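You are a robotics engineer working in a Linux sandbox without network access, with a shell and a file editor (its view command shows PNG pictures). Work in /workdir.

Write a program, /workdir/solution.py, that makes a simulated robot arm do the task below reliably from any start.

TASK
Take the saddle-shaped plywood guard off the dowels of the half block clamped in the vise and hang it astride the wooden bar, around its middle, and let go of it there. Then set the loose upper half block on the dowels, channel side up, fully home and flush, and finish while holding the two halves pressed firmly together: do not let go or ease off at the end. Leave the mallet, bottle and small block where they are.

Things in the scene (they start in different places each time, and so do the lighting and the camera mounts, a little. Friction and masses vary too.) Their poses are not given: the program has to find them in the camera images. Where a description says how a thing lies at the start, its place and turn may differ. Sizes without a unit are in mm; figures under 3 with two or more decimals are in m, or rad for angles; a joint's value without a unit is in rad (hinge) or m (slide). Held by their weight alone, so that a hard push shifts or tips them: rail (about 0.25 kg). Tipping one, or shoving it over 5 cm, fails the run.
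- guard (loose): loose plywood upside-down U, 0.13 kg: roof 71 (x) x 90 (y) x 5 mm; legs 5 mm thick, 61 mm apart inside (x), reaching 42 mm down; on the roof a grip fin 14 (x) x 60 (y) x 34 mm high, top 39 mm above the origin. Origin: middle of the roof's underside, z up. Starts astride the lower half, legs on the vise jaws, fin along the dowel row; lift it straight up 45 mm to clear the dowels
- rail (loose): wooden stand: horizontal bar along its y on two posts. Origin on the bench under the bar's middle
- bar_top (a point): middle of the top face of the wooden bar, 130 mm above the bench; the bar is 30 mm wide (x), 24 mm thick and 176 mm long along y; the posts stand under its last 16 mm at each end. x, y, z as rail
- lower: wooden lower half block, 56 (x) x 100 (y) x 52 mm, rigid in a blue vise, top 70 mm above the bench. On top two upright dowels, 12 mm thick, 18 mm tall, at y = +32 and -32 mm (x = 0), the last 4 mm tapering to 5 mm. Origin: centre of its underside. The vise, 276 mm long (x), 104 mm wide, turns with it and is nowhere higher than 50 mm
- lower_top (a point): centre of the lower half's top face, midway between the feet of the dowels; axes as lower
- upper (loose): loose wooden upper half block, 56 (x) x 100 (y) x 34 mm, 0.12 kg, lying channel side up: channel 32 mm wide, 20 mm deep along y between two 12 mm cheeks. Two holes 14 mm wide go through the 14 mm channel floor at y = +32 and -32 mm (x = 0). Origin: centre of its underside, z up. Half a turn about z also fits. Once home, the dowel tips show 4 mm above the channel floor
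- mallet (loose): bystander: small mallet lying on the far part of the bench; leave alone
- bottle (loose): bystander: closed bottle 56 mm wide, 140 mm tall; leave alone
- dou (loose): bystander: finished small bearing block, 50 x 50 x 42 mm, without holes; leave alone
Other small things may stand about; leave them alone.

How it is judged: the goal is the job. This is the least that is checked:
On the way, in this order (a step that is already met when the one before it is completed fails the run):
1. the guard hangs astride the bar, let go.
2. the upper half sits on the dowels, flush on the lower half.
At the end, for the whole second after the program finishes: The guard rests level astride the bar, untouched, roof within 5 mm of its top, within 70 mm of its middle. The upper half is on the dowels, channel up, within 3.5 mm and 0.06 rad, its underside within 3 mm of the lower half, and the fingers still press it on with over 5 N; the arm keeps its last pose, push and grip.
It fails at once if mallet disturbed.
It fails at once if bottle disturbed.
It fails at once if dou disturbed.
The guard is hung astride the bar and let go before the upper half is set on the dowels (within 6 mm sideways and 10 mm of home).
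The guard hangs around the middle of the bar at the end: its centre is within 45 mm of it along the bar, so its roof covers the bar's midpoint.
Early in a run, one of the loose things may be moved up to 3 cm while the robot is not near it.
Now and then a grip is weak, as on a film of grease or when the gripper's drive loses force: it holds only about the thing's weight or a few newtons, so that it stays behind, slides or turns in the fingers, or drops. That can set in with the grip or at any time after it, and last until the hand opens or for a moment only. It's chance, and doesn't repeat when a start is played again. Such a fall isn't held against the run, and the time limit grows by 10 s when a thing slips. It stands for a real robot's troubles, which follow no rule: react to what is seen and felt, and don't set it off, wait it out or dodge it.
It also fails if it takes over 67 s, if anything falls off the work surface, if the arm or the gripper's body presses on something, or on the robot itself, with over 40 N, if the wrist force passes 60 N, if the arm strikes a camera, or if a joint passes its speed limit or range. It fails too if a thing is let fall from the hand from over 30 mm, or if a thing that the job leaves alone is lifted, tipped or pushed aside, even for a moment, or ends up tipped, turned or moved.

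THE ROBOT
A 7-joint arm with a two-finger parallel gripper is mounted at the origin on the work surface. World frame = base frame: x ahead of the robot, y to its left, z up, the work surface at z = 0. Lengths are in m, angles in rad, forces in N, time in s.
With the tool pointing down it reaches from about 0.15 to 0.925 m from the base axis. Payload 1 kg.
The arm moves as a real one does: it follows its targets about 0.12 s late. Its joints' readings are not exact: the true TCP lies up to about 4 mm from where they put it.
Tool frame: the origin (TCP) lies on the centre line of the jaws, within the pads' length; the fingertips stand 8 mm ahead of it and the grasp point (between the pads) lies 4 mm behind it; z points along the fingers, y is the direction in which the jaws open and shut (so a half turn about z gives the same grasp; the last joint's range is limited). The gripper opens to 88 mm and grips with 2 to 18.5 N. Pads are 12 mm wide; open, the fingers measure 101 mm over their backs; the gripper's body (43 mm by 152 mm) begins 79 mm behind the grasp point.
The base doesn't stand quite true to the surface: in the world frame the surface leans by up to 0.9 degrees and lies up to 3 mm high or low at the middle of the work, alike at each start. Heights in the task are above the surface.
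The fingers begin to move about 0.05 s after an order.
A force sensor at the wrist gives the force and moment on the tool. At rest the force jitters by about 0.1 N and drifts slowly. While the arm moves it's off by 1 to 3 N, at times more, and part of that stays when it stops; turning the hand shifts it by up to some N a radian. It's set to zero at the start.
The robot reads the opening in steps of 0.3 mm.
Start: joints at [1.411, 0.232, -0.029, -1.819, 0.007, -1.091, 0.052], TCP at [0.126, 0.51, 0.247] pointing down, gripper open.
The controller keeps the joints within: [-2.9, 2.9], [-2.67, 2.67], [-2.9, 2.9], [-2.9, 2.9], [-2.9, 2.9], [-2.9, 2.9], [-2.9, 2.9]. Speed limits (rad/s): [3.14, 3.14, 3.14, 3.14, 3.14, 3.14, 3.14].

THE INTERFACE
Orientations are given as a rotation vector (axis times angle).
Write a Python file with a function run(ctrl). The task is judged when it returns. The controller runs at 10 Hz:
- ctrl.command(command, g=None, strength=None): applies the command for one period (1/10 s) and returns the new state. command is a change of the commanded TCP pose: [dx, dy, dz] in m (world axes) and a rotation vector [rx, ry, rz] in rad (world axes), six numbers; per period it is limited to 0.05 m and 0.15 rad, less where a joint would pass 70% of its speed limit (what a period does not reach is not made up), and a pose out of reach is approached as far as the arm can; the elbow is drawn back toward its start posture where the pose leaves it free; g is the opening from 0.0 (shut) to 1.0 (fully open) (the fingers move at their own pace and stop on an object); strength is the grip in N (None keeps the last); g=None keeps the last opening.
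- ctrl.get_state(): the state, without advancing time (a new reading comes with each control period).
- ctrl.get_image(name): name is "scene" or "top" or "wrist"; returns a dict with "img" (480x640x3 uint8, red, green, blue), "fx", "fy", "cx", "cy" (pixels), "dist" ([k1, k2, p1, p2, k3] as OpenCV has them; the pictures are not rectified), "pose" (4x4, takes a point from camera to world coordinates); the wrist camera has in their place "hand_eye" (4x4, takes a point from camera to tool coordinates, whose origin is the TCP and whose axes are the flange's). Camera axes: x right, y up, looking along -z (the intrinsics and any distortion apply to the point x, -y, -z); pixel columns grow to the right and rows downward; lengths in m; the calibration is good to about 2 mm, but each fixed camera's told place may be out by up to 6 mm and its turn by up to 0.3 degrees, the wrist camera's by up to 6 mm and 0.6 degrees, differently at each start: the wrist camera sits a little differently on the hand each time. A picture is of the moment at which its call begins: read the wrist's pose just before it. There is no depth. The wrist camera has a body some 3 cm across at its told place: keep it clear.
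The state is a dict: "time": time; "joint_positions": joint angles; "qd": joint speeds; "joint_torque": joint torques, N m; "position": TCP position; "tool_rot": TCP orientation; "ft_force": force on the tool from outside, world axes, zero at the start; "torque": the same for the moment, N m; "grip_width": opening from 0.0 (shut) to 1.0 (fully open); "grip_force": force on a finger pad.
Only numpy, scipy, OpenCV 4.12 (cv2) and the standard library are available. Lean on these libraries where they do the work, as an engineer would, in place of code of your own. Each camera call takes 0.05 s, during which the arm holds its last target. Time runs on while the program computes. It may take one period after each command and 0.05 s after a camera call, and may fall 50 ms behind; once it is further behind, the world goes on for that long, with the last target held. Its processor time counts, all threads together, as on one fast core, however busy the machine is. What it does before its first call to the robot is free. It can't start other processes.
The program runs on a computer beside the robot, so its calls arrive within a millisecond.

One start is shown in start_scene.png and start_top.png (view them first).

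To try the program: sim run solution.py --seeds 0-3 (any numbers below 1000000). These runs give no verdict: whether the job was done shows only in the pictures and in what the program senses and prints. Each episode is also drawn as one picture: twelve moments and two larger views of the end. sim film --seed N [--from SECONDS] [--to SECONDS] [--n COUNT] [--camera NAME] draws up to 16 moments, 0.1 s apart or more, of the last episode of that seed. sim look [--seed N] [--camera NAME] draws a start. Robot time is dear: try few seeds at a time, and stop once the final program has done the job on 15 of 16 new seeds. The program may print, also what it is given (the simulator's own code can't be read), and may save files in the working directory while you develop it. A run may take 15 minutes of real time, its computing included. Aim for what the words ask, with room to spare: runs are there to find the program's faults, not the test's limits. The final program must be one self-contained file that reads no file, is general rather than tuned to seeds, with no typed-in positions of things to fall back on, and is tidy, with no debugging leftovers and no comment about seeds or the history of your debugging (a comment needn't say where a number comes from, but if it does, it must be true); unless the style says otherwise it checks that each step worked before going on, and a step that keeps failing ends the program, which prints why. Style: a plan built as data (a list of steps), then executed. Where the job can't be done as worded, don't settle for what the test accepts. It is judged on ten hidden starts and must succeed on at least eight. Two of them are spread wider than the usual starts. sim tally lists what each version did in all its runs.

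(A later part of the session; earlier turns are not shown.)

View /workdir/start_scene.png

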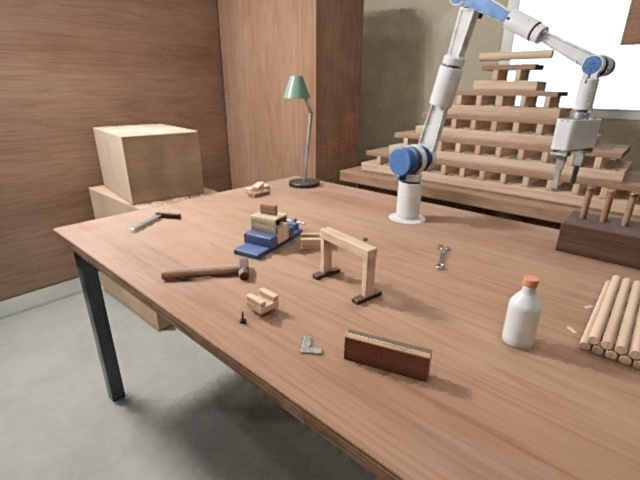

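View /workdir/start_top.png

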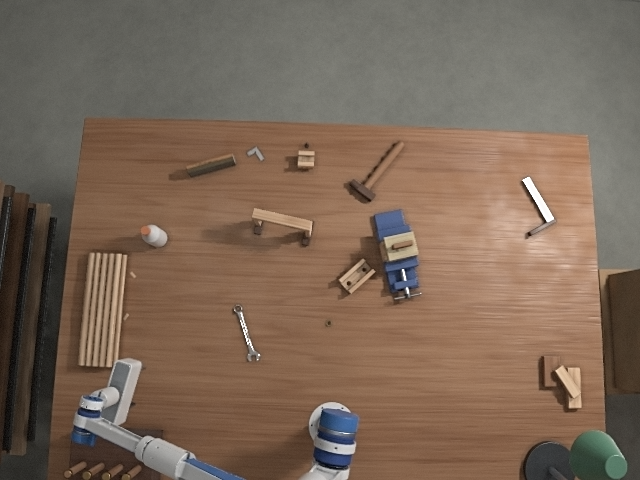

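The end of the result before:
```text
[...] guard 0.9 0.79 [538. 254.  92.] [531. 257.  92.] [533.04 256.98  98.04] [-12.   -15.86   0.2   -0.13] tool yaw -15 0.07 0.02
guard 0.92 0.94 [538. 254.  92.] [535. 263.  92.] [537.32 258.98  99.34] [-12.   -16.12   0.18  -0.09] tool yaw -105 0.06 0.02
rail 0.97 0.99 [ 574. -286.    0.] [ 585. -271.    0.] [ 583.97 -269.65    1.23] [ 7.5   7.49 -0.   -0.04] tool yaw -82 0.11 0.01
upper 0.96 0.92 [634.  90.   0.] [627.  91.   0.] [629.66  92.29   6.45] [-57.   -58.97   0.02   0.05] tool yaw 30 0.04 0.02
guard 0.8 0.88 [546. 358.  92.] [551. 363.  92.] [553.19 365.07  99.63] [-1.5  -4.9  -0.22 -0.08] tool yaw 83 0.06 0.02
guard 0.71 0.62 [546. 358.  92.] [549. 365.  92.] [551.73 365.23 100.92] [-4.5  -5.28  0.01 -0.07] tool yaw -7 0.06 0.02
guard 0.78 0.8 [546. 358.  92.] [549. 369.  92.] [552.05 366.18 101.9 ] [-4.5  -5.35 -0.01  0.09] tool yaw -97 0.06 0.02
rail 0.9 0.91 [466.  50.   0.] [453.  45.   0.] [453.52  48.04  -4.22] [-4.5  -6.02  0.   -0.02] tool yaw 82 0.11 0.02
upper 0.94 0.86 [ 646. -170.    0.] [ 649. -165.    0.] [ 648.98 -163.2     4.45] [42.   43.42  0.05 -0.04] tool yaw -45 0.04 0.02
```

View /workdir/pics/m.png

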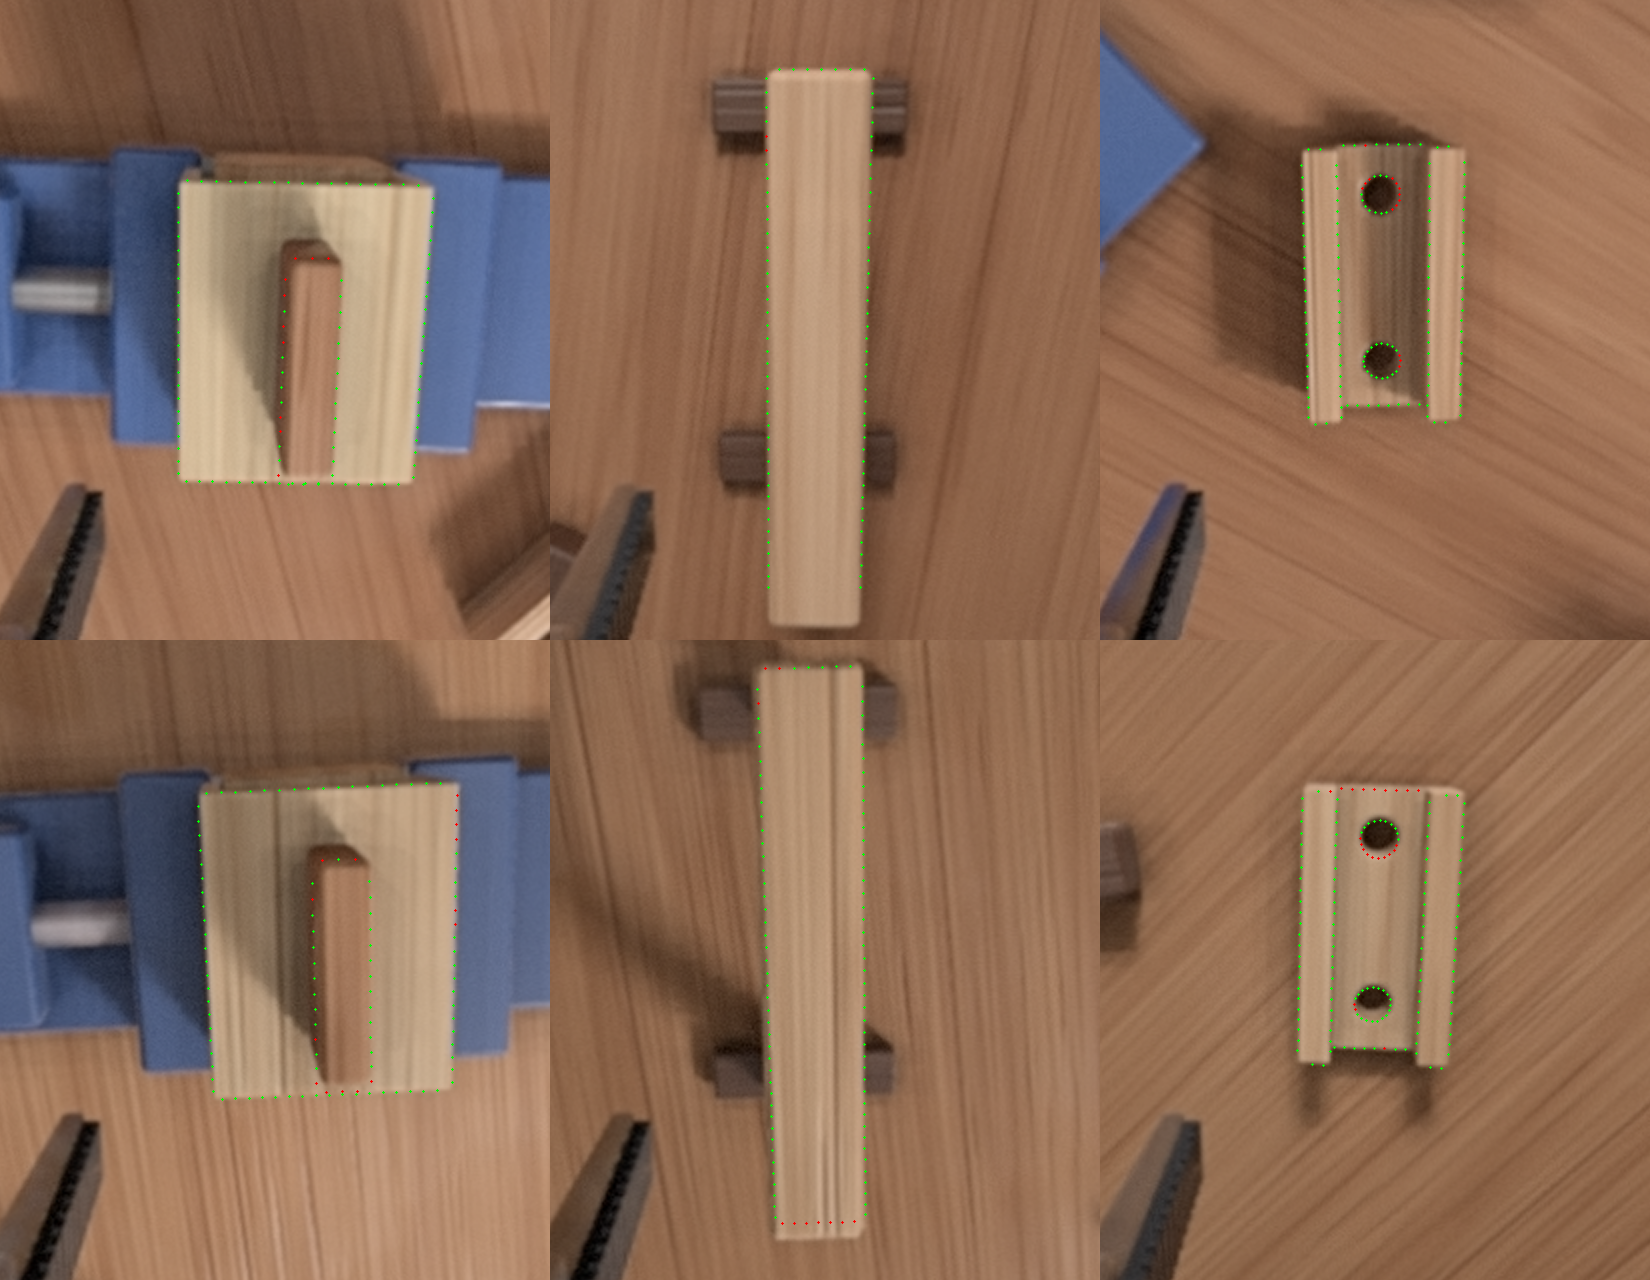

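```bash
cd /workdir; cat > solution.py <<'E'
"""Hang the guard on the bar, then set the upper half on the dowels and press it home.

The top camera finds things roughly, the wrist camera fits their edges exactly, and the wrist force
ends every approach. The job is the list PLAN at the end of the file.
Poses are 4x4 matrices in metres; shapes are written in millimetres.
"""
from dataclasses import dataclass
from itertools import product
from typing import Callable

import cv2
import numpy as np
from scipy.optimize import least_squares
from scipy.spatial.transform import Rotation

MM = 1e-3
PERIOD = 0.1
FULL_OPENING = 0.088
GRIP_FORCE = 18.5
PRESS_FORCE = 12.0
TRAVEL_HEIGHT = 0.23      # the fingers, and a guard hanging from them, clear everything on the bench
TURN_LIMIT = 2.7          # hand's turn from the radial direction that the last joint allows
MAX_FAILURES = 3          # of any one step


class Failed(Exception):
    """A step did not do what it should."""


class Lost(Failed):
    """The thing being handled is no longer in the hand."""


# ---------------------------------------------------------------- poses

def frame(xyz=(0, 0, 0), rotvec=(0, 0, 0)):
    pose = np.eye(4)
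    pose[:3, :3] = Rotation.from_rotvec(rotvec).as_matrix()
    pose[:3, 3] = xyz
    return pose


def upright(x, y, z, yaw):
    return frame((x, y, z), (0, 0, yaw))


FLIP = frame(rotvec=(np.pi, 0, 0))
HALF_TURN = upright(0, 0, 0, np.pi)
inv = np.linalg.inv


def apply(pose, points):
    return points @ pose[:3, :3].T + pose[:3, 3]


def rotvec_of(pose):
    return Rotation.from_matrix(pose[:3, :3]).as_rotvec()


def yaw_of(pose):
    return np.arctan2(pose[1, 0], pose[0, 0])


def tilt_of(pose):
    return np.arccos(min(1.0, abs(pose[2, 2])))


def wrap(angle, period=2 * np.pi):
    return (angle + period / 2) % period - period / 2


def raised(pose, dz):
    return frame((0, 0, dz)) @ pose


def at_height(pose, z):
    return raised(pose, z - pose[2, 3])


def bearing(pose):
    return np.arctan2(pose[1, 3], pose[0, 3])


def wrist_turn(tool):
    """Turn of the hand from the radial direction: the last joint's angle, near enough."""
    return wrap(yaw_of(tool) - bearing(tool))


def hand_over(pose, height):
    """The two tool poses at `height` on a thing's z axis whose jaws close along its x."""
    return [pose @ upright(0, 0, height, yaw) @ FLIP for yaw in (np.pi / 2, -np.pi / 2)]


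# ---------------------------------------------------------------- shapes

class Shape:
    """A union of boxes (x0, x1, y0, y1, z0, z1), with points sampled along its outer edges
    higher than `above` and round the circles (x, y, z, radius)."""

    def __init__(self, boxes, circles=(), above=-np.inf):
        boxes = np.reshape(boxes, (-1, 3, 2)) * MM
        self.low, self.high = boxes[..., 0], boxes[..., 1]
        points, tangents = [], []
        for box, axis in product(boxes, range(3)):
            others = [(axis + 1) % 3, (axis + 2) % 3]
            along, (u, v) = np.eye(3)[axis], np.eye(3)[others]
            run = np.arange(box[axis, 0] + 2.5 * MM, box[axis, 1] - 2 * MM, 4 * MM)[:, None] * along
            for a, b in product(*box[others]):
                line = run + a * u + b * v
                solid = sum(self.distance(line + 0.1 * MM * (i * u + j * v)) == 0
                            for i, j in product((1, -1), repeat=2))
                line = line[(solid == 1) & (line[:, 2] > above * MM)]
                points += list(line)
                tangents += [along] * len(line)
        for (x, y, z, radius), t in product(circles, np.linspace(0, 2 * np.pi, 20, endpoint=False)):
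            points.append(MM * np.array([x + radius * np.cos(t), y + radius * np.sin(t), z]))
            tangents.append([-np.sin(t), np.cos(t), 0])
        self.points, self.tangents = np.array(points), np.array(tangents)

    def distance(self, points):
        outside = np.maximum(self.low - points[:, None], points[:, None] - self.high).clip(min=0)
        return np.linalg.norm(outside, axis=2).min(axis=1)

    def hides(self, pose, eye, points, margin):
        """Which of the world points this shape, grown by `margin`, hides from `eye`."""
        eye = apply(inv(pose), eye)
        ray = (apply(inv(pose), points) - eye)[:, None] + 1e-12
        a, b = (self.low - margin - eye) / ray, (self.high + margin - eye) / ray
        enter, leave = np.minimum(a, b).max(axis=2), np.maximum(a, b).min(axis=2)
        return ((enter < leave) & (enter < 1) & (leave > 0)).any(axis=1)


def hand_shape(opening):
    """Fingers and gripper body in the tool frame."""
    y = opening / MM / 2
    return Shape([(-7, 7, y, y + 7, -45, 8), (-7, 7, -y - 7, -y, -45, 8),
                  (-10, 10, y, y + 14, -85, -45), (-10, 10, -y - 14, -y, -85, -45),
                  (-22, 22, -76, 76, -150, -83)])


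def cues(*pairs):
    """Pairs (brighter patch, darker patch), each patch (x, y, z, size x, size y), mirrored in x and y."""
    return sorted({tuple((sx * x, sy * y, *rest) for x, y, *rest in pair)
                   for pair in pairs for sx, sy in product((1, -1), repeat=2)})


@dataclass(frozen=True)
class Thing:
    name: str
    shape: Shape
    cues: list
    levels: tuple             # heights at which its origin can rest, the one at the start first
    look_height: float        # of the TCP over its origin, for a picture
    grip_height: float = 0.0  # of the TCP over its origin
    grip_width: float = 0.0


BAR_HEIGHT = 0.130
LOWER_HEIGHT = 0.070
DOWEL_HEIGHT = 0.018

GUARD = Thing(
    "guard",
    Shape([(-35.5, 35.5, -45, 45, 0, 5), (-7, 7, -30, 30, 5, 39),
           (-35.5, -30.5, -45, 45, -42, 0), (30.5, 35.5, -45, 45, -42, 0)], above=1),
    cues(((29, 22, 5, 8, 40), (42, 22, 5, 8, 40)), ((20, 39, 5, 24, 8), (20, 51, 5, 24, 8)),
         ((25, 15, 5, 12, 30), (0, 15, 39, 9, 26))),
    levels=(0.092, 0.042, BAR_HEIGHT), look_height=0.125, grip_height=0.020, grip_width=0.014)
UPPER = Thing(
    "upper half",
    Shape([(-28, 28, -50, 50, 0, 14), (-28, -16, -50, 50, 14, 34), (16, 28, -50, 50, 14, 34)],
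          circles=[(0, 32, 14, 7), (0, -32, 14, 7)], above=1),
    cues(((22, 24, 34, 8, 44), (33, 24, 34, 6, 44)), ((22, 44, 34, 8, 8), (22, 56, 34, 8, 6)),
         ((0, 14, 14, 14, 14), (0, 32, 14, 7, 7)), ((22, 32, 34, 8, 14), (0, 32, 14, 7, 7))),
    levels=(0.0, 0.04, LOWER_HEIGHT), look_height=0.12, grip_height=0.017, grip_width=0.056)
BAR = Thing(      # origin: middle of its top face
    "bar",
    Shape([(-15, 15, -88, 88, -24, 0)]),
    cues(((8, 22, 0, 10, 44), (21, 22, 0, 8, 44)), ((8, 66, 0, 10, 40), (21, 66, 0, 8, 40)),
         ((0, 80, 0, 24, 10), (0, 94, 0, 24, 8)), ((0, 60, 0, 24, 40), (38, 80, -120, 16, 12))),
    levels=(BAR_HEIGHT,), look_height=0.10)
LOWER = Thing(    # origin: middle of its top face
    "lower half",
    Shape([(-28, 28, -50, 50, -52, 0)], above=-18),
    cues(((21, 24, 0, 10, 44), (36, 24, 0, 10, 44)), ((17, 45, 0, 16, 6), (17, 56, 0, 16, 6))),
    levels=(LOWER_HEIGHT,), look_height=0.085)


# ---------------------------------------------------------------- vision

class View:
    """An undistorted picture with its camera's pose, and the shapes that may block the view."""

    def __init__(self, shot, camera, blockers=()):
        self.matrix = np.array([[shot["fx"], 0, shot["cx"]], [0, shot["fy"], shot["cy"]], [0, 0, 1]])
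        image = cv2.undistort(shot["img"], self.matrix, np.asarray(shot["dist"], float))
        self.image = cv2.GaussianBlur(image.astype(np.float32), (0, 0), 0.7) + 12
        camera = camera @ FLIP
        self.eye = camera[:3, 3]
        self.projection = self.matrix @ inv(camera)[:3]
        self.blockers = list(blockers)

    def project(self, points):
        pixels = apply(self.projection, points)
        return pixels[:, :2] / pixels[:, 2:]

    def search(self, thing, centre, reach, level, yaws, cell, count=1):
        """The `count` upright poses within `reach` of `centre` whose cues fit best, as (score, pose)."""
        pad = int(0.11 / cell)
        cols, rows = (2 * np.broadcast_to(reach, 2) / cell).astype(int) + 1
        corner = np.asarray(centre) - reach
        blur = 0.4 * cell * self.matrix[0, 0] / (self.eye[2] - level)
        light = cv2.GaussianBlur(np.log(self.image[..., 1]), (0, 0), max(0.3, blur))
        patches = {patch[2:] for pair in thing.cues for patch in pair}
        planes = {}
        for z in {patch[0] for patch in patches}:
            grid = np.array([[cell, 0, corner[0] - pad * cell], [0, cell, corner[1] - pad * cell],
                             [0, 0, level + z * MM], [0, 0, 1]])
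            planes[z] = cv2.warpPerspective(light, self.projection @ grid, (cols + 2 * pad, rows + 2 * pad),
                                            flags=cv2.INTER_LINEAR | cv2.WARP_INVERSE_MAP,
                                            borderMode=cv2.BORDER_REPLICATE)
        scale, scores = MM / cell, []
        for yaw in yaws:
            c, s = np.cos(yaw), np.sin(yaw)
            means = {}
            for z, w, h in patches:
                r = int(np.hypot(w, h) * scale / 2) + 1
                v, u = np.mgrid[-r:r + 1, -r:r + 1]
                kernel = (np.clip(w * scale / 2 - abs(c * u + s * v) + 0.5, 0, 1)
                          * np.clip(h * scale / 2 - abs(c * v - s * u) + 0.5, 0, 1))
                means[z, w, h] = cv2.filter2D(planes[z], -1, (kernel / kernel.sum()).astype(np.float32))

            def mean(x, y, *patch):
                i, j = pad + round((s * x + c * y) * scale), pad + round((c * x - s * y) * scale)
                return means[patch][i:i + rows, j:j + cols]

            scores.append(np.mean([np.tanh(4 * (mean(*a) - mean(*b))) for a, b in thing.cues], axis=0))
        best, turn = np.max(scores, axis=0), np.argmax(scores, axis=0)
        found = []
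        for _ in range(count):
            _, score, _, (j, i) = cv2.minMaxLoc(best)
            found.append((score, upright(*(corner + cell * np.array([j, i])), level, yaws[turn[i, j]])))
            cv2.circle(best, (j, i), 4, -1, cv2.FILLED)
        return found

    def match_edges(self, shape, pose, reach):
        """For each visible edge point of the shape, the picture's edge within `reach` pixels across it.
        Returns the points, the normals in the picture, the pixels found and a weight for each."""
        world = apply(pose, shape.points)
        pixel = self.project(world)
        tangent = self.project(apply(pose, shape.points + MM * shape.tangents)) - pixel
        length = np.linalg.norm(tangent, axis=1)
        centre = np.array(self.image.shape[1::-1]) / 2
        seen = (length > 0.5 * length.max()) & (abs(pixel - centre) < centre - 8).all(axis=1)
        seen &= ~shape.hides(pose, self.eye, world, -0.2 * MM)
        for other, where in self.blockers:
            seen &= ~other.hides(where, self.eye, world, 2 * MM)
        if seen.sum() < 20:
            return None
        pixel, tangent = pixel[seen], tangent[seen] / length[seen, None]
        normal = tangent[:, ::-1] * (1, -1)
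        steps = np.arange(-reach - 1, reach + 1.1, 0.5)
        across = pixel[:, None] + steps[:, None] * normal[:, None]
        profile = np.mean([cv2.remap(self.image, (across + side * tangent[:, None]).astype(np.float32), None,
                                     cv2.INTER_LINEAR, borderMode=cv2.BORDER_REPLICATE)
                           for side in (-2, 0, 2)], axis=0)
        slope = (profile[:, 2:] - profile[:, :-2]) / profile.mean(axis=1, keepdims=True)
        grey = slope.mean(axis=2, keepdims=True)
        strength = np.linalg.norm(grey + 3 * (slope - grey), axis=2)   # colour edges count more than shadows
        before, middle, after, steps = strength[:, :-2], strength[:, 1:-1], strength[:, 2:], steps[2:-2]
        peak = middle * ((middle >= before) & (middle >= after))
        k = np.argmax(np.sqrt(peak) * np.exp(-0.5 * (steps / reach) ** 2), axis=1)
        a, b, c, peak = (values[np.arange(len(k)), k] for values in (before, middle, after, peak))
        shift = steps[k] + 0.25 * np.clip((c - a) / (2 * b - a - c + 1e-9), -1, 1)
        return shape.points[seen], normal, pixel + shift[:, None] * normal, np.clip((peak - 0.03) / 0.08, 0, 1)

    def fit(self, shape, guess, slack):
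        """Refine a pose on the picture's edges; `slack` is how far each of its six freedoms may be off.
        Returns (share of the edge points that found their edge, pose)."""
        def moved(x):
            return guess @ frame(*np.split(x * slack, 2))

        def gaps(x):
            return np.sum((self.project(apply(moved(x), points)) - found) * normal, axis=1)

        def residuals(x):
            scaled = gaps(x) * 4 / reach    # Cauchy loss on the edges, squares on the slack
            return np.r_[weight * reach / 4 * np.sign(scaled) * np.sqrt(np.log1p(scaled ** 2)), x]

        x = np.zeros(6)
        for reach in (12, 8, 5, 3, 2):
            matches = self.match_edges(shape, moved(x), reach)
            if matches is None:
                return 0.0, guess
            points, normal, found, weight = matches
            x = least_squares(residuals, x, method="lm", max_nfev=60, xtol=1e-3, ftol=1e-3).x
        return np.mean((abs(gaps(x)) < 1.2) & (weight > 0.2)), moved(x)

    def best_fit(self, shape, guesses, slack, enough=0.85):
        best = (0.0, None)
        for guess in guesses:
            best = max(best, self.fit(shape, guess, slack), key=lambda result: result[0])
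            if best[0] >= enough:
                break
        return best


GOOD_FIT = 0.6
RESTING = np.array([0.01, 0.01, 0.01, 0.006, 0.006, 0.1])
ASKEW = np.array([0.01, 0.01, 0.02, 0.2, 0.2, 0.1])
GRIPPED = np.array([0.005, 0.01, 0.01, 0.05, 0.005, 0.02])


# ---------------------------------------------------------------- the arm

class Arm:
    def __init__(self, ctrl):
        self.ctrl = ctrl
        self.state = ctrl.get_state()
        self.target = self.pose
        self.load = None        # the Thing in the hand

    @property
    def pose(self):
        return frame(self.state["position"], self.state["tool_rot"])

    @property
    def opening(self):
        return self.state["grip_width"] * FULL_OPENING

    @property
    def wrench(self):
        return np.r_[self.state["ft_force"], self.state["torque"]]

    def step(self, target=None, **gripper):
        """Run one control period; raises Lost if the fingers have closed on nothing."""
        target = self.target if target is None else target
        change = np.r_[target[:3, 3] - self.target[:3, 3], rotvec_of(target @ inv(self.target))]
        self.state, self.target = self.ctrl.command(change, **gripper), target
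        if self.load and self.opening < self.load.grip_width - 4 * MM:
            thing, self.load = self.load, None
            raise Lost(f"the {thing.name} slipped out of the fingers")

    def settle(self):
        for _ in range(8):
            self.step()
            if np.abs(self.state["qd"]).max() < 0.015:
                break

    def rest_wrench(self):
        readings = []
        for _ in range(3):
            self.step()
            readings.append(self.wrench)
        return np.mean(readings, axis=0)

    def move(self, goal, speed=0.4, limit=15.0, settle=True):
        """Move smoothly in a straight line, turning the hand the way round that the last joint allows."""
        def coordinates(pose):
            yaw = bearing(pose) + wrist_turn(pose)
            return np.r_[pose[:3, 3], yaw, rotvec_of(upright(0, 0, 0, -yaw) @ pose @ FLIP)]

        start, force = coordinates(self.target), self.wrench[:3]
        way = coordinates(goal) - start
        distance, turn = np.linalg.norm(way[:3]), np.linalg.norm(way[3:])
        count = int(np.ceil(max(1.5 * distance / speed, 1.5 * turn / 1.4, 2.2 * np.sqrt(distance)) / PERIOD))
        for u in np.linspace(0, 1, count + 1)[1:]:
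            now = start + way * u * u * (3 - 2 * u)
            self.step(upright(*now[:4]) @ frame(rotvec=now[4:]) @ FLIP)
            if np.linalg.norm(self.wrench[:3] - force) > limit:
                self.step(frame(-way[:3] / max(distance, MM) * 5 * MM) @ self.pose)
                raise Failed("the hand met something on its way")
        if settle:
            self.settle()
            miss = np.linalg.norm(self.pose[:3, 3] - goal[:3, 3])
            if miss > 0.03:
                self.target = self.pose
                raise Failed("the arm did not reach its goal")
            if miss > 2 * MM or np.linalg.norm(rotvec_of(goal @ inv(self.pose))) > 0.01:
                self.target = self.pose
                self.step(goal)
                self.settle()

    def travel(self, goal, height=TRAVEL_HEIGHT):
        """Move to `goal` up, across at `height` or higher, and down."""
        height = max(height, goal[2, 3])
        if np.linalg.norm(goal[:2, 3] - self.target[:2, 3]) > 0.015 or abs(wrist_turn(goal) - wrist_turn(self.target)) > 0.2:
            if self.target[2, 3] < height - 0.02:
                self.move(at_height(self.target, height), settle=False)
            if goal[2, 3] < height - 0.02:
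                self.move(at_height(goal, height), settle=False)
        self.move(goal)

    def set_fingers(self, opening):
        self.step(g=min(1.0, opening / FULL_OPENING), strength=GRIP_FORCE)
        for _ in range(15):
            before = self.opening
            self.step()
            if abs(self.opening - before) < 0.5 * MM:
                break

    def feel_down(self, rest, floor, force, speed):
        """Go straight down, giving way to sideways forces, until something pushes back with `force`
        (True) or the TCP is at the height `floor` (False)."""
        while self.target[2, 3] > floor:
            push = (self.wrench - rest)[:3]
            if push[2] > force:
                return True
            self.step(frame((*give_way(push[:2]), -speed * PERIOD)) @ self.target)
        return False


def give_way(push):
    """One period's step that eases a sideways force."""
    size = np.linalg.norm(push)
    return push / max(size, 1e-9) * np.clip((size - 1.5) * 0.1 * MM, 0, 0.5 * MM)


# ---------------------------------------------------------------- the job

class Job:
    """What the robot knows, and the actions that the plan is made of."""

    def __init__(self, ctrl):
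        self.ctrl, self.arm = ctrl, Arm(ctrl)
        self.home = self.arm.pose
        self.camera_shift = np.zeros(3)   # correction of the wrist camera's told place, in tool axes
        self.poses = {}                   # by name
        self.disturbed = set()            # names of things that may have fallen or turned
        self.held = None                  # pose of the load in the tool frame

    # -------- seeing

    def wrist_view(self):
        tool = self.arm.pose
        shot = self.ctrl.get_image("wrist")
        return View(shot, tool @ frame(self.camera_shift) @ shot["hand_eye"], [(hand_shape(self.arm.opening), tool)])

    def survey(self, *things):
        """Find things roughly in the top camera's picture, with the arm parked beside the work."""
        if np.linalg.norm(self.arm.pose[:3, 3] - self.home[:3, 3]) > 0.02:
            self.arm.travel(self.home)
        shot = self.ctrl.get_image("top")
        view = View(shot, shot["pose"])
        for thing in things:
            levels = thing.levels if thing.name in self.disturbed else thing.levels[:1]
            found = [view.search(thing, (0.53, 0), (0.3, 0.52), level, np.radians(np.arange(-90, 90, 7.5)), 3.5 * MM)[0]
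                     for level in levels]
            score, self.poses[thing.name] = max(found, key=lambda result: result[0])
            if score < 0.5:
                raise Failed(f"the top camera does not show the {thing.name}")

    def measure(self, thing):
        """Fit a thing's pose, near where it was last known, in a new wrist picture."""
        view, last = self.wrist_view(), self.poses[thing.name]
        if self.arm.load:
            view.blockers.append((self.arm.load.shape, self.arm.pose @ self.held))
        anywhere = thing.name in self.disturbed
        if anywhere:
            levels, reach, yaws, cell = thing.levels, 0.11, np.arange(-90, 90, 6), 2.5 * MM
        else:
            levels, reach, yaws, cell = [last[2, 3]], 0.055, np.arange(-28, 29, 4), 2 * MM
        found = [hit for level in levels
                 for hit in view.search(thing, last[:2, 3], reach, level, yaw_of(last) + np.radians(yaws), cell, 3)]
        guesses = [pose for _, pose in sorted(found, key=lambda result: -result[0])]
        quality, pose = view.best_fit(thing.shape, [last] + guesses, RESTING)
        if anywhere and quality < 0.8:
            leans = [(0, 0, 0), (0.25, 0, 0), (-0.25, 0, 0), (0, 0.25, 0), (0, -0.25, 0)]
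            askew = view.best_fit(thing.shape, [guess @ frame(rotvec=lean) for guess in guesses[:4] for lean in leans], ASKEW)
            if askew[0] > quality + 0.1:
                quality, pose = askew
        if quality < GOOD_FIT:
            raise Failed(f"the wrist camera does not show the {thing.name} where it should be")
        self.disturbed.discard(thing.name)
        self.poses[thing.name] = pose
        return pose

    def measure_load(self):
        """Fit the load's pose in the hand; returns how far it has slid and turned since last known."""
        view, tool, before = self.wrist_view(), self.arm.pose, self.held
        guesses = (tool @ frame((0, 0, slide), (0, turn, 0)) @ before
                   for turn in (0, 0.15, -0.15, 0.3, -0.3, 0.5, -0.5) for slide in (0, 0.008, 0.016, -0.008))
        quality, pose = view.best_fit(self.arm.load.shape, guesses, GRIPPED, enough=0.75)
        if quality < GOOD_FIT:
            raise Failed(f"the {self.arm.load.name} is not seen in the hand")
        self.held = inv(tool) @ pose
        change = inv(before) @ self.held
        return np.linalg.norm(change[:3, 3]), tilt_of(change)

    def calibrate(self):
        """Look at the guard with the hand at two turns; its apparent shift is the camera's misplacement."""
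        self.camera_shift = np.zeros(3)
        last = self.look_pose(GUARD)
        first = last @ upright(0, 0, 0, np.copysign(np.pi / 2, wrist_turn(last)))
        places, axes = [], []
        for tool in (first, last):
            self.arm.travel(tool)
            places.append(self.measure(GUARD)[:2, 3])
            axes.append(self.arm.pose[:2, :2])
        shift = np.linalg.solve(axes[0] - axes[1], places[1] - places[0])
        if np.linalg.norm(shift) > 12 * MM:
            raise Failed("the two views of the guard disagree")
        self.camera_shift = np.r_[shift, 0]

    # -------- choosing hand poses

    def clearance(self, tool):
        """Room between the hand with its camera and the bar with the guard, when the hand is at `tool`."""
        points = apply(tool, HAND_OUTLINE)
        bar = self.poses[BAR.name]
        return min(shape.distance(apply(inv(bar), points)).min() for shape in (STAND, GUARD.shape))

    def choose(self, options, then=None):
        """The tool pose with room around it that needs least turning, within the last joint's range here
        and, carrying the thing without turning it, over the pose `then`."""
        def cost(tool):
            turn = wrist_turn(tool)
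            beyond = max(0, abs(turn) - TURN_LIMIT + 0.2)
            if then is not None:
                beyond += max(0, abs(turn + bearing(tool) - bearing(then)) - TURN_LIMIT + 0.4)
            cramped = max(0, 0.025 - self.clearance(tool)) if tool[2, 3] < 0.1 else 0
            return abs(turn - wrist_turn(self.arm.target)) + 100 * beyond + 500 * cramped
        return min(options, key=cost)

    def grip_pose(self, thing):
        return self.choose(hand_over(self.poses[thing.name], thing.grip_height),
                           self.poses[BAR.name] if thing is GUARD else None)

    def look_pose(self, thing):
        """Over the thing, or beside it when a load would block the view."""
        pose = self.poses[thing.name]
        level = upright(*pose[:3, 3], yaw_of(pose))
        if thing.grip_width:
            tool = upright(*pose[:2, 3], pose[2, 3] + thing.look_height, yaw_of(self.grip_pose(thing))) @ FLIP
        else:
            tool = self.choose(hand_over(level, thing.look_height))
        if thing.name in self.disturbed:
            tool = at_height(tool, TRAVEL_HEIGHT + 0.02)
        return tool @ frame((0, 0.095, 0)) if self.arm.load else tool

    def place_pose(self, support):
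        """Tool pose that puts the load's origin on the support's."""
        pose = self.poses[support.name]
        return self.choose([option @ inv(self.held) for option in (pose, pose @ HALF_TURN)])

    # -------- actions

    def locate(self, thing):
        self.poses.setdefault(thing.name, at_height(self.poses[GUARD.name], thing.levels[0]))
        self.arm.travel(self.look_pose(thing))
        self.measure(thing)

    def grip(self, thing):
        arm, tool = self.arm, self.grip_pose(thing)
        arm.step(g=min(1.0, (thing.grip_width + 0.028) / FULL_OPENING), strength=GRIP_FORCE)
        arm.travel(tool @ frame((0, 0, -0.04)), height=arm.target[2, 3] - 0.02)
        arm.move(tool, speed=0.06, limit=7.0)
        arm.set_fingers(0.0)
        if abs(arm.opening - thing.grip_width) > 3 * MM:
            raise Failed(f"the fingers did not close squarely on the {thing.name}")
        arm.load, self.held = thing, inv(tool) @ self.poses[thing.name]
        self.measure_load()

    def lift(self, height):
        arm = self.arm
        arm.move(raised(arm.target, height), speed=0.1)
        slide, turn = self.measure_load()

    def hang(self):
        arm = self.arm
        self.measure_load()
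        goal = self.place_pose(BAR)
        arm.travel(raised(goal, 0.06))
        arm.move(raised(goal, 0.007), speed=0.12, limit=7.0)
        if not arm.feel_down(arm.rest_wrench(), goal[2, 3] - 0.012, force=2.0, speed=0.01):
            raise Failed("the guard did not meet the bar")
        self.poses[GUARD.name] = arm.pose @ self.held
        arm.load = None
        arm.set_fingers(0.044)

    def check_hung(self):
        self.arm.move(raised(self.arm.target, GUARD.look_height - GUARD.grip_height - 0.02))
        offset = inv(self.poses[BAR.name]) @ self.measure(GUARD)
        if (abs(offset[:3, 3]) > (0.01, 0.025, 0.008)).any() or tilt_of(offset) > 0.06:
            raise Failed("the guard does not hang level at the middle of the bar")

    def seat(self):
        arm = self.arm
        arm.travel(raised(self.place_pose(LOWER), DOWEL_HEIGHT + 0.02))
        self.measure_load()
        goal = self.place_pose(LOWER)
        arm.move(raised(goal, DOWEL_HEIGHT + 0.005), speed=0.06, limit=7.0)
        self.rest = arm.rest_wrench()
        if not arm.feel_down(self.rest, goal[2, 3] - 0.006, force=4.0, speed=0.01):
            raise Failed("the upper half did not meet the lower half")
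        if arm.pose[2, 3] > goal[2, 3] + 0.005:
            raise Failed("the upper half stands on the dowels")

    def press(self):
        arm = self.arm
        for _ in range(30):
            push = arm.wrench - self.rest
            down = np.clip((PRESS_FORCE - push[2]) * 0.03 * MM, -0.3 * MM, 0.3 * MM)
            arm.step(frame((*give_way(push[:2]), -down)) @ arm.target)
        self.measure_load()
        for _ in range(20):
            arm.step()


STAND = Shape([(-15, 15, -88, 88, -130, 0)])
HAND_OUTLINE = Shape([(-22, 22, -76, 76, -150, -83), (50, 85, -37, -2, -157, -122), (-7, 7, -51, 51, -83, 8)]).points


@dataclass(frozen=True)
class Step:
    name: str
    action: Callable
    arguments: tuple = ()


PLAN = [
    Step("survey the bench", Job.survey, (GUARD, BAR, UPPER)),
    Step("calibrate the wrist camera", Job.calibrate),
    Step("locate the guard", Job.locate, (GUARD,)),
    Step("grip the guard", Job.grip, (GUARD,)),
    Step("lift the guard", Job.lift, (0.055,)),
    Step("locate the bar", Job.locate, (BAR,)),
    Step("hang the guard", Job.hang),
    Step("check the guard", Job.check_hung),
    Step("locate the lower half", Job.locate, (LOWER,)),
    Step("locate the upper half", Job.locate, (UPPER,)),
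    Step("grip the upper half", Job.grip, (UPPER,)),
    Step("lift the upper half", Job.lift, (0.025,)),
    Step("seat the upper half", Job.seat),
    Step("press the halves together", Job.press),
]


def run(ctrl):
    cv2.setNumThreads(1)
    job = Job(ctrl)
    for step in PLAN:
        try:
            step.action(job, *step.arguments)
        except Failed as failure:
            print(f"{step.name}: {failure}")
            return
E
python3 - <<'E'
s=open('/workdir/solution.py').read()
s=s.replace("""        self.poses.setdefault(thing.name, at_height(self.poses[GUARD.name], thing.levels[0]))
""","")
s=s.replace("""        self.camera_shift = np.r_[shift, 0]
""","""        self.camera_shift = np.r_[shift, 0]
        self.poses[LOWER.name] = raised(self.poses[GUARD.name], LOWER.levels[0] - GUARD.levels[0])
""")
open('/workdir/solution.py','w').write(s)
E
cat > dev/wrap.py <<'E'

# ======== development wrapper (not part of the solution)
import pickle as _pk, hashlib as _hl, dataclasses as _dc, time as _time
np.set_printoptions(precision=1,suppress=True,linewidth=170)
_run=run
_L={'log':[],'fits':[],'shots':[],'marks':[]}
FAULT=globals().get('FAULT')
class _C:
    def __init__(s,c): s.c=c; s.t=0; s.step=''; s.t0=0; s.g=1.0; s.weak=None; s.done=False
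    def get_state(s): return s.c.get_state()
    def get_image(s,n):
        d=s.c.get_image(n); _L['shots'].append((n,s.t,d))
        if n=='top' and 'id' not in _L: _L['id']=_hl.md5(d['pose'].tobytes()).hexdigest()[:6]
        return d
    def command(s,d,g=None,strength=None):
        if FAULT: g,strength=FAULT(s,g,strength)
        st=s.c.command(d,g=g,strength=strength); s.t=st['time']; _L['log'].append((np.array(d),st,s.step)); return st
_bf=View.best_fit
def _best(self,shape,guesses,slack,**k):
    guesses=list(guesses)
    q,p=_bf(self,shape,guesses,slack,**k)
    name=[t.name for t in (GUARD,UPPER,BAR,LOWER) if t.shape is shape][0]
    _L['fits'].append((len(_L['shots'])-1,name,q,p,self.projection,self.eye,[(b.low,b.high,w) for b,w in self.blockers],guesses,slack))
    if p is not None and VERB: print(f'      fit {name} q={q:.2f}',p[:3,3]*1e3,np.degrees([yaw_of(p),*p[:2,2]]))
    return q,p
View.best_fit=_best
VERB=globals().get('VERB',True)
def run(ctrl):
    c=_C(ctrl); J={}
    def w(step):
        def f(job,*a):
            J['j']=job; c.step=step.name; c.t0=c.t
            if VERB: print(f'{c.t:5.1f} {step.name}')
            r=step.action(job,*a)
            if VERB and job.arm.load: print('      held',job.held[:3,3]*1e3,np.degrees(job.held[:2,2]),'w',round(job.arm.opening*1e3,1),'gf',round(job.arm.state['grip_force'],1),'tcp',job.arm.pose[:3,3]*1e3)
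            return r
        return _dc.replace(step,action=f)
    PLAN[:]=[w(s) for s in PLAN]
    try: _run(c)
    finally:
        j=J['j']
        print('id',_L['id'],'shift',j.camera_shift*1e3,'minq',{n:round(float(min([f[2] for f in _L['fits'] if f[1]==n],default=0)),2) for n in ('guard','bar','lower half','upper half')},'maxq7',round(max(abs(l[1]['joint_positions'][6]) for l in _L['log']),2))
        if hasattr(j,'rest') and j.rest is not None:
            F=[]
            for _ in range(10): F.append(c.command(np.zeros(6))['ft_force'][2]-j.rest[2])
            print('hold force',np.array(F))
            if j.held is not None and j.arm.load is UPPER:
                o=inv(j.poses[LOWER.name])@j.arm.pose@j.held; print('upper vs lower',o[:3,3]*1e3,np.degrees([wrap(yaw_of(o),np.pi),*o[:2,2]]))
        _pk.dump(_L,open(f"data/run_{_L['id']}.pkl",'wb'))
E
cat > dev/go.sh <<'E'
#!/bin/bash
# go.sh seeds [extra.py]
cd /workdir; cat solution.py $2 dev/wrap.py > dev/_t.py; sim run dev/_t.py --seeds $1
E
chmod +x dev/go.sh; dev/go.sh 0
```

```text
seed 0: ran (21.05 s, 1.2 s of it while the program computed)
  peaks (forces smoothed over 0.04 s; joint_speed as a share of its limit): {'wrist_N': 14.8, 'joint_speed': 0.4}
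  printed:
      0.0 survey the bench
      0.0 calibrate the wrist camera
          fit guard q=0.81 [532.9 257.   96.8] [-15.9   0.3  -0.2]
          fit guard q=0.89 [535.8 252.3  96.7] [-16.    0.3  -0.2]
      6.2 locate the guard
          fit guard q=0.88 [536.7 256.1  97. ] [-16.    0.3  -0.4]
      7.3 grip the guard
          fit guard q=0.92 [537.7 255.7  96. ] [-15.9   0.2  -0.4]
          held [-0.2  0.9 21.5] [ 0.  -0.1] w 14.0 gf 18.5 tcp [536.9 256.  117.5]
      9.8 lift the guard
          fit guard q=0.90 [537.6 255.5 150.3] [-15.8   0.1  -0.4]
          held [-0.3  1.1 21.9] [-0.  -0.2] w 14.0 gf 18.5 tcp [536.8 255.9 172.1]
     11.0 locate the bar
          fit bar q=0.77 [ 582.7 -277.9  123.4] [ 7.5  0.4 -0. ]
          held [-0.3  1.1 21.9] [-0.  -0.2] w 14.0 gf 18.5 tcp [ 671.1 -276.6  230.2]
     14.5 hang the guard
          fit guard q=0.93 [ 672.3 -277.1  208.1] [ 7.6 -0.2  0.7]
     18.4 check the guard
          fit guard q=0.91 [ 584.  -278.7  132.9] [7.4 0.4 0.2]
    check the guard: the guard does not hang level at the middle of the bar
    id 761912 shift [ 3.9 -0.1  0. ] minq {'guard': 0.81, 'bar': 0.77, 'lower half': 0.0, 'upper half': 0.0} maxq7 2.1
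seed 0 drawn, picture: /workdir/pics/film_16_0.png
1 run
```

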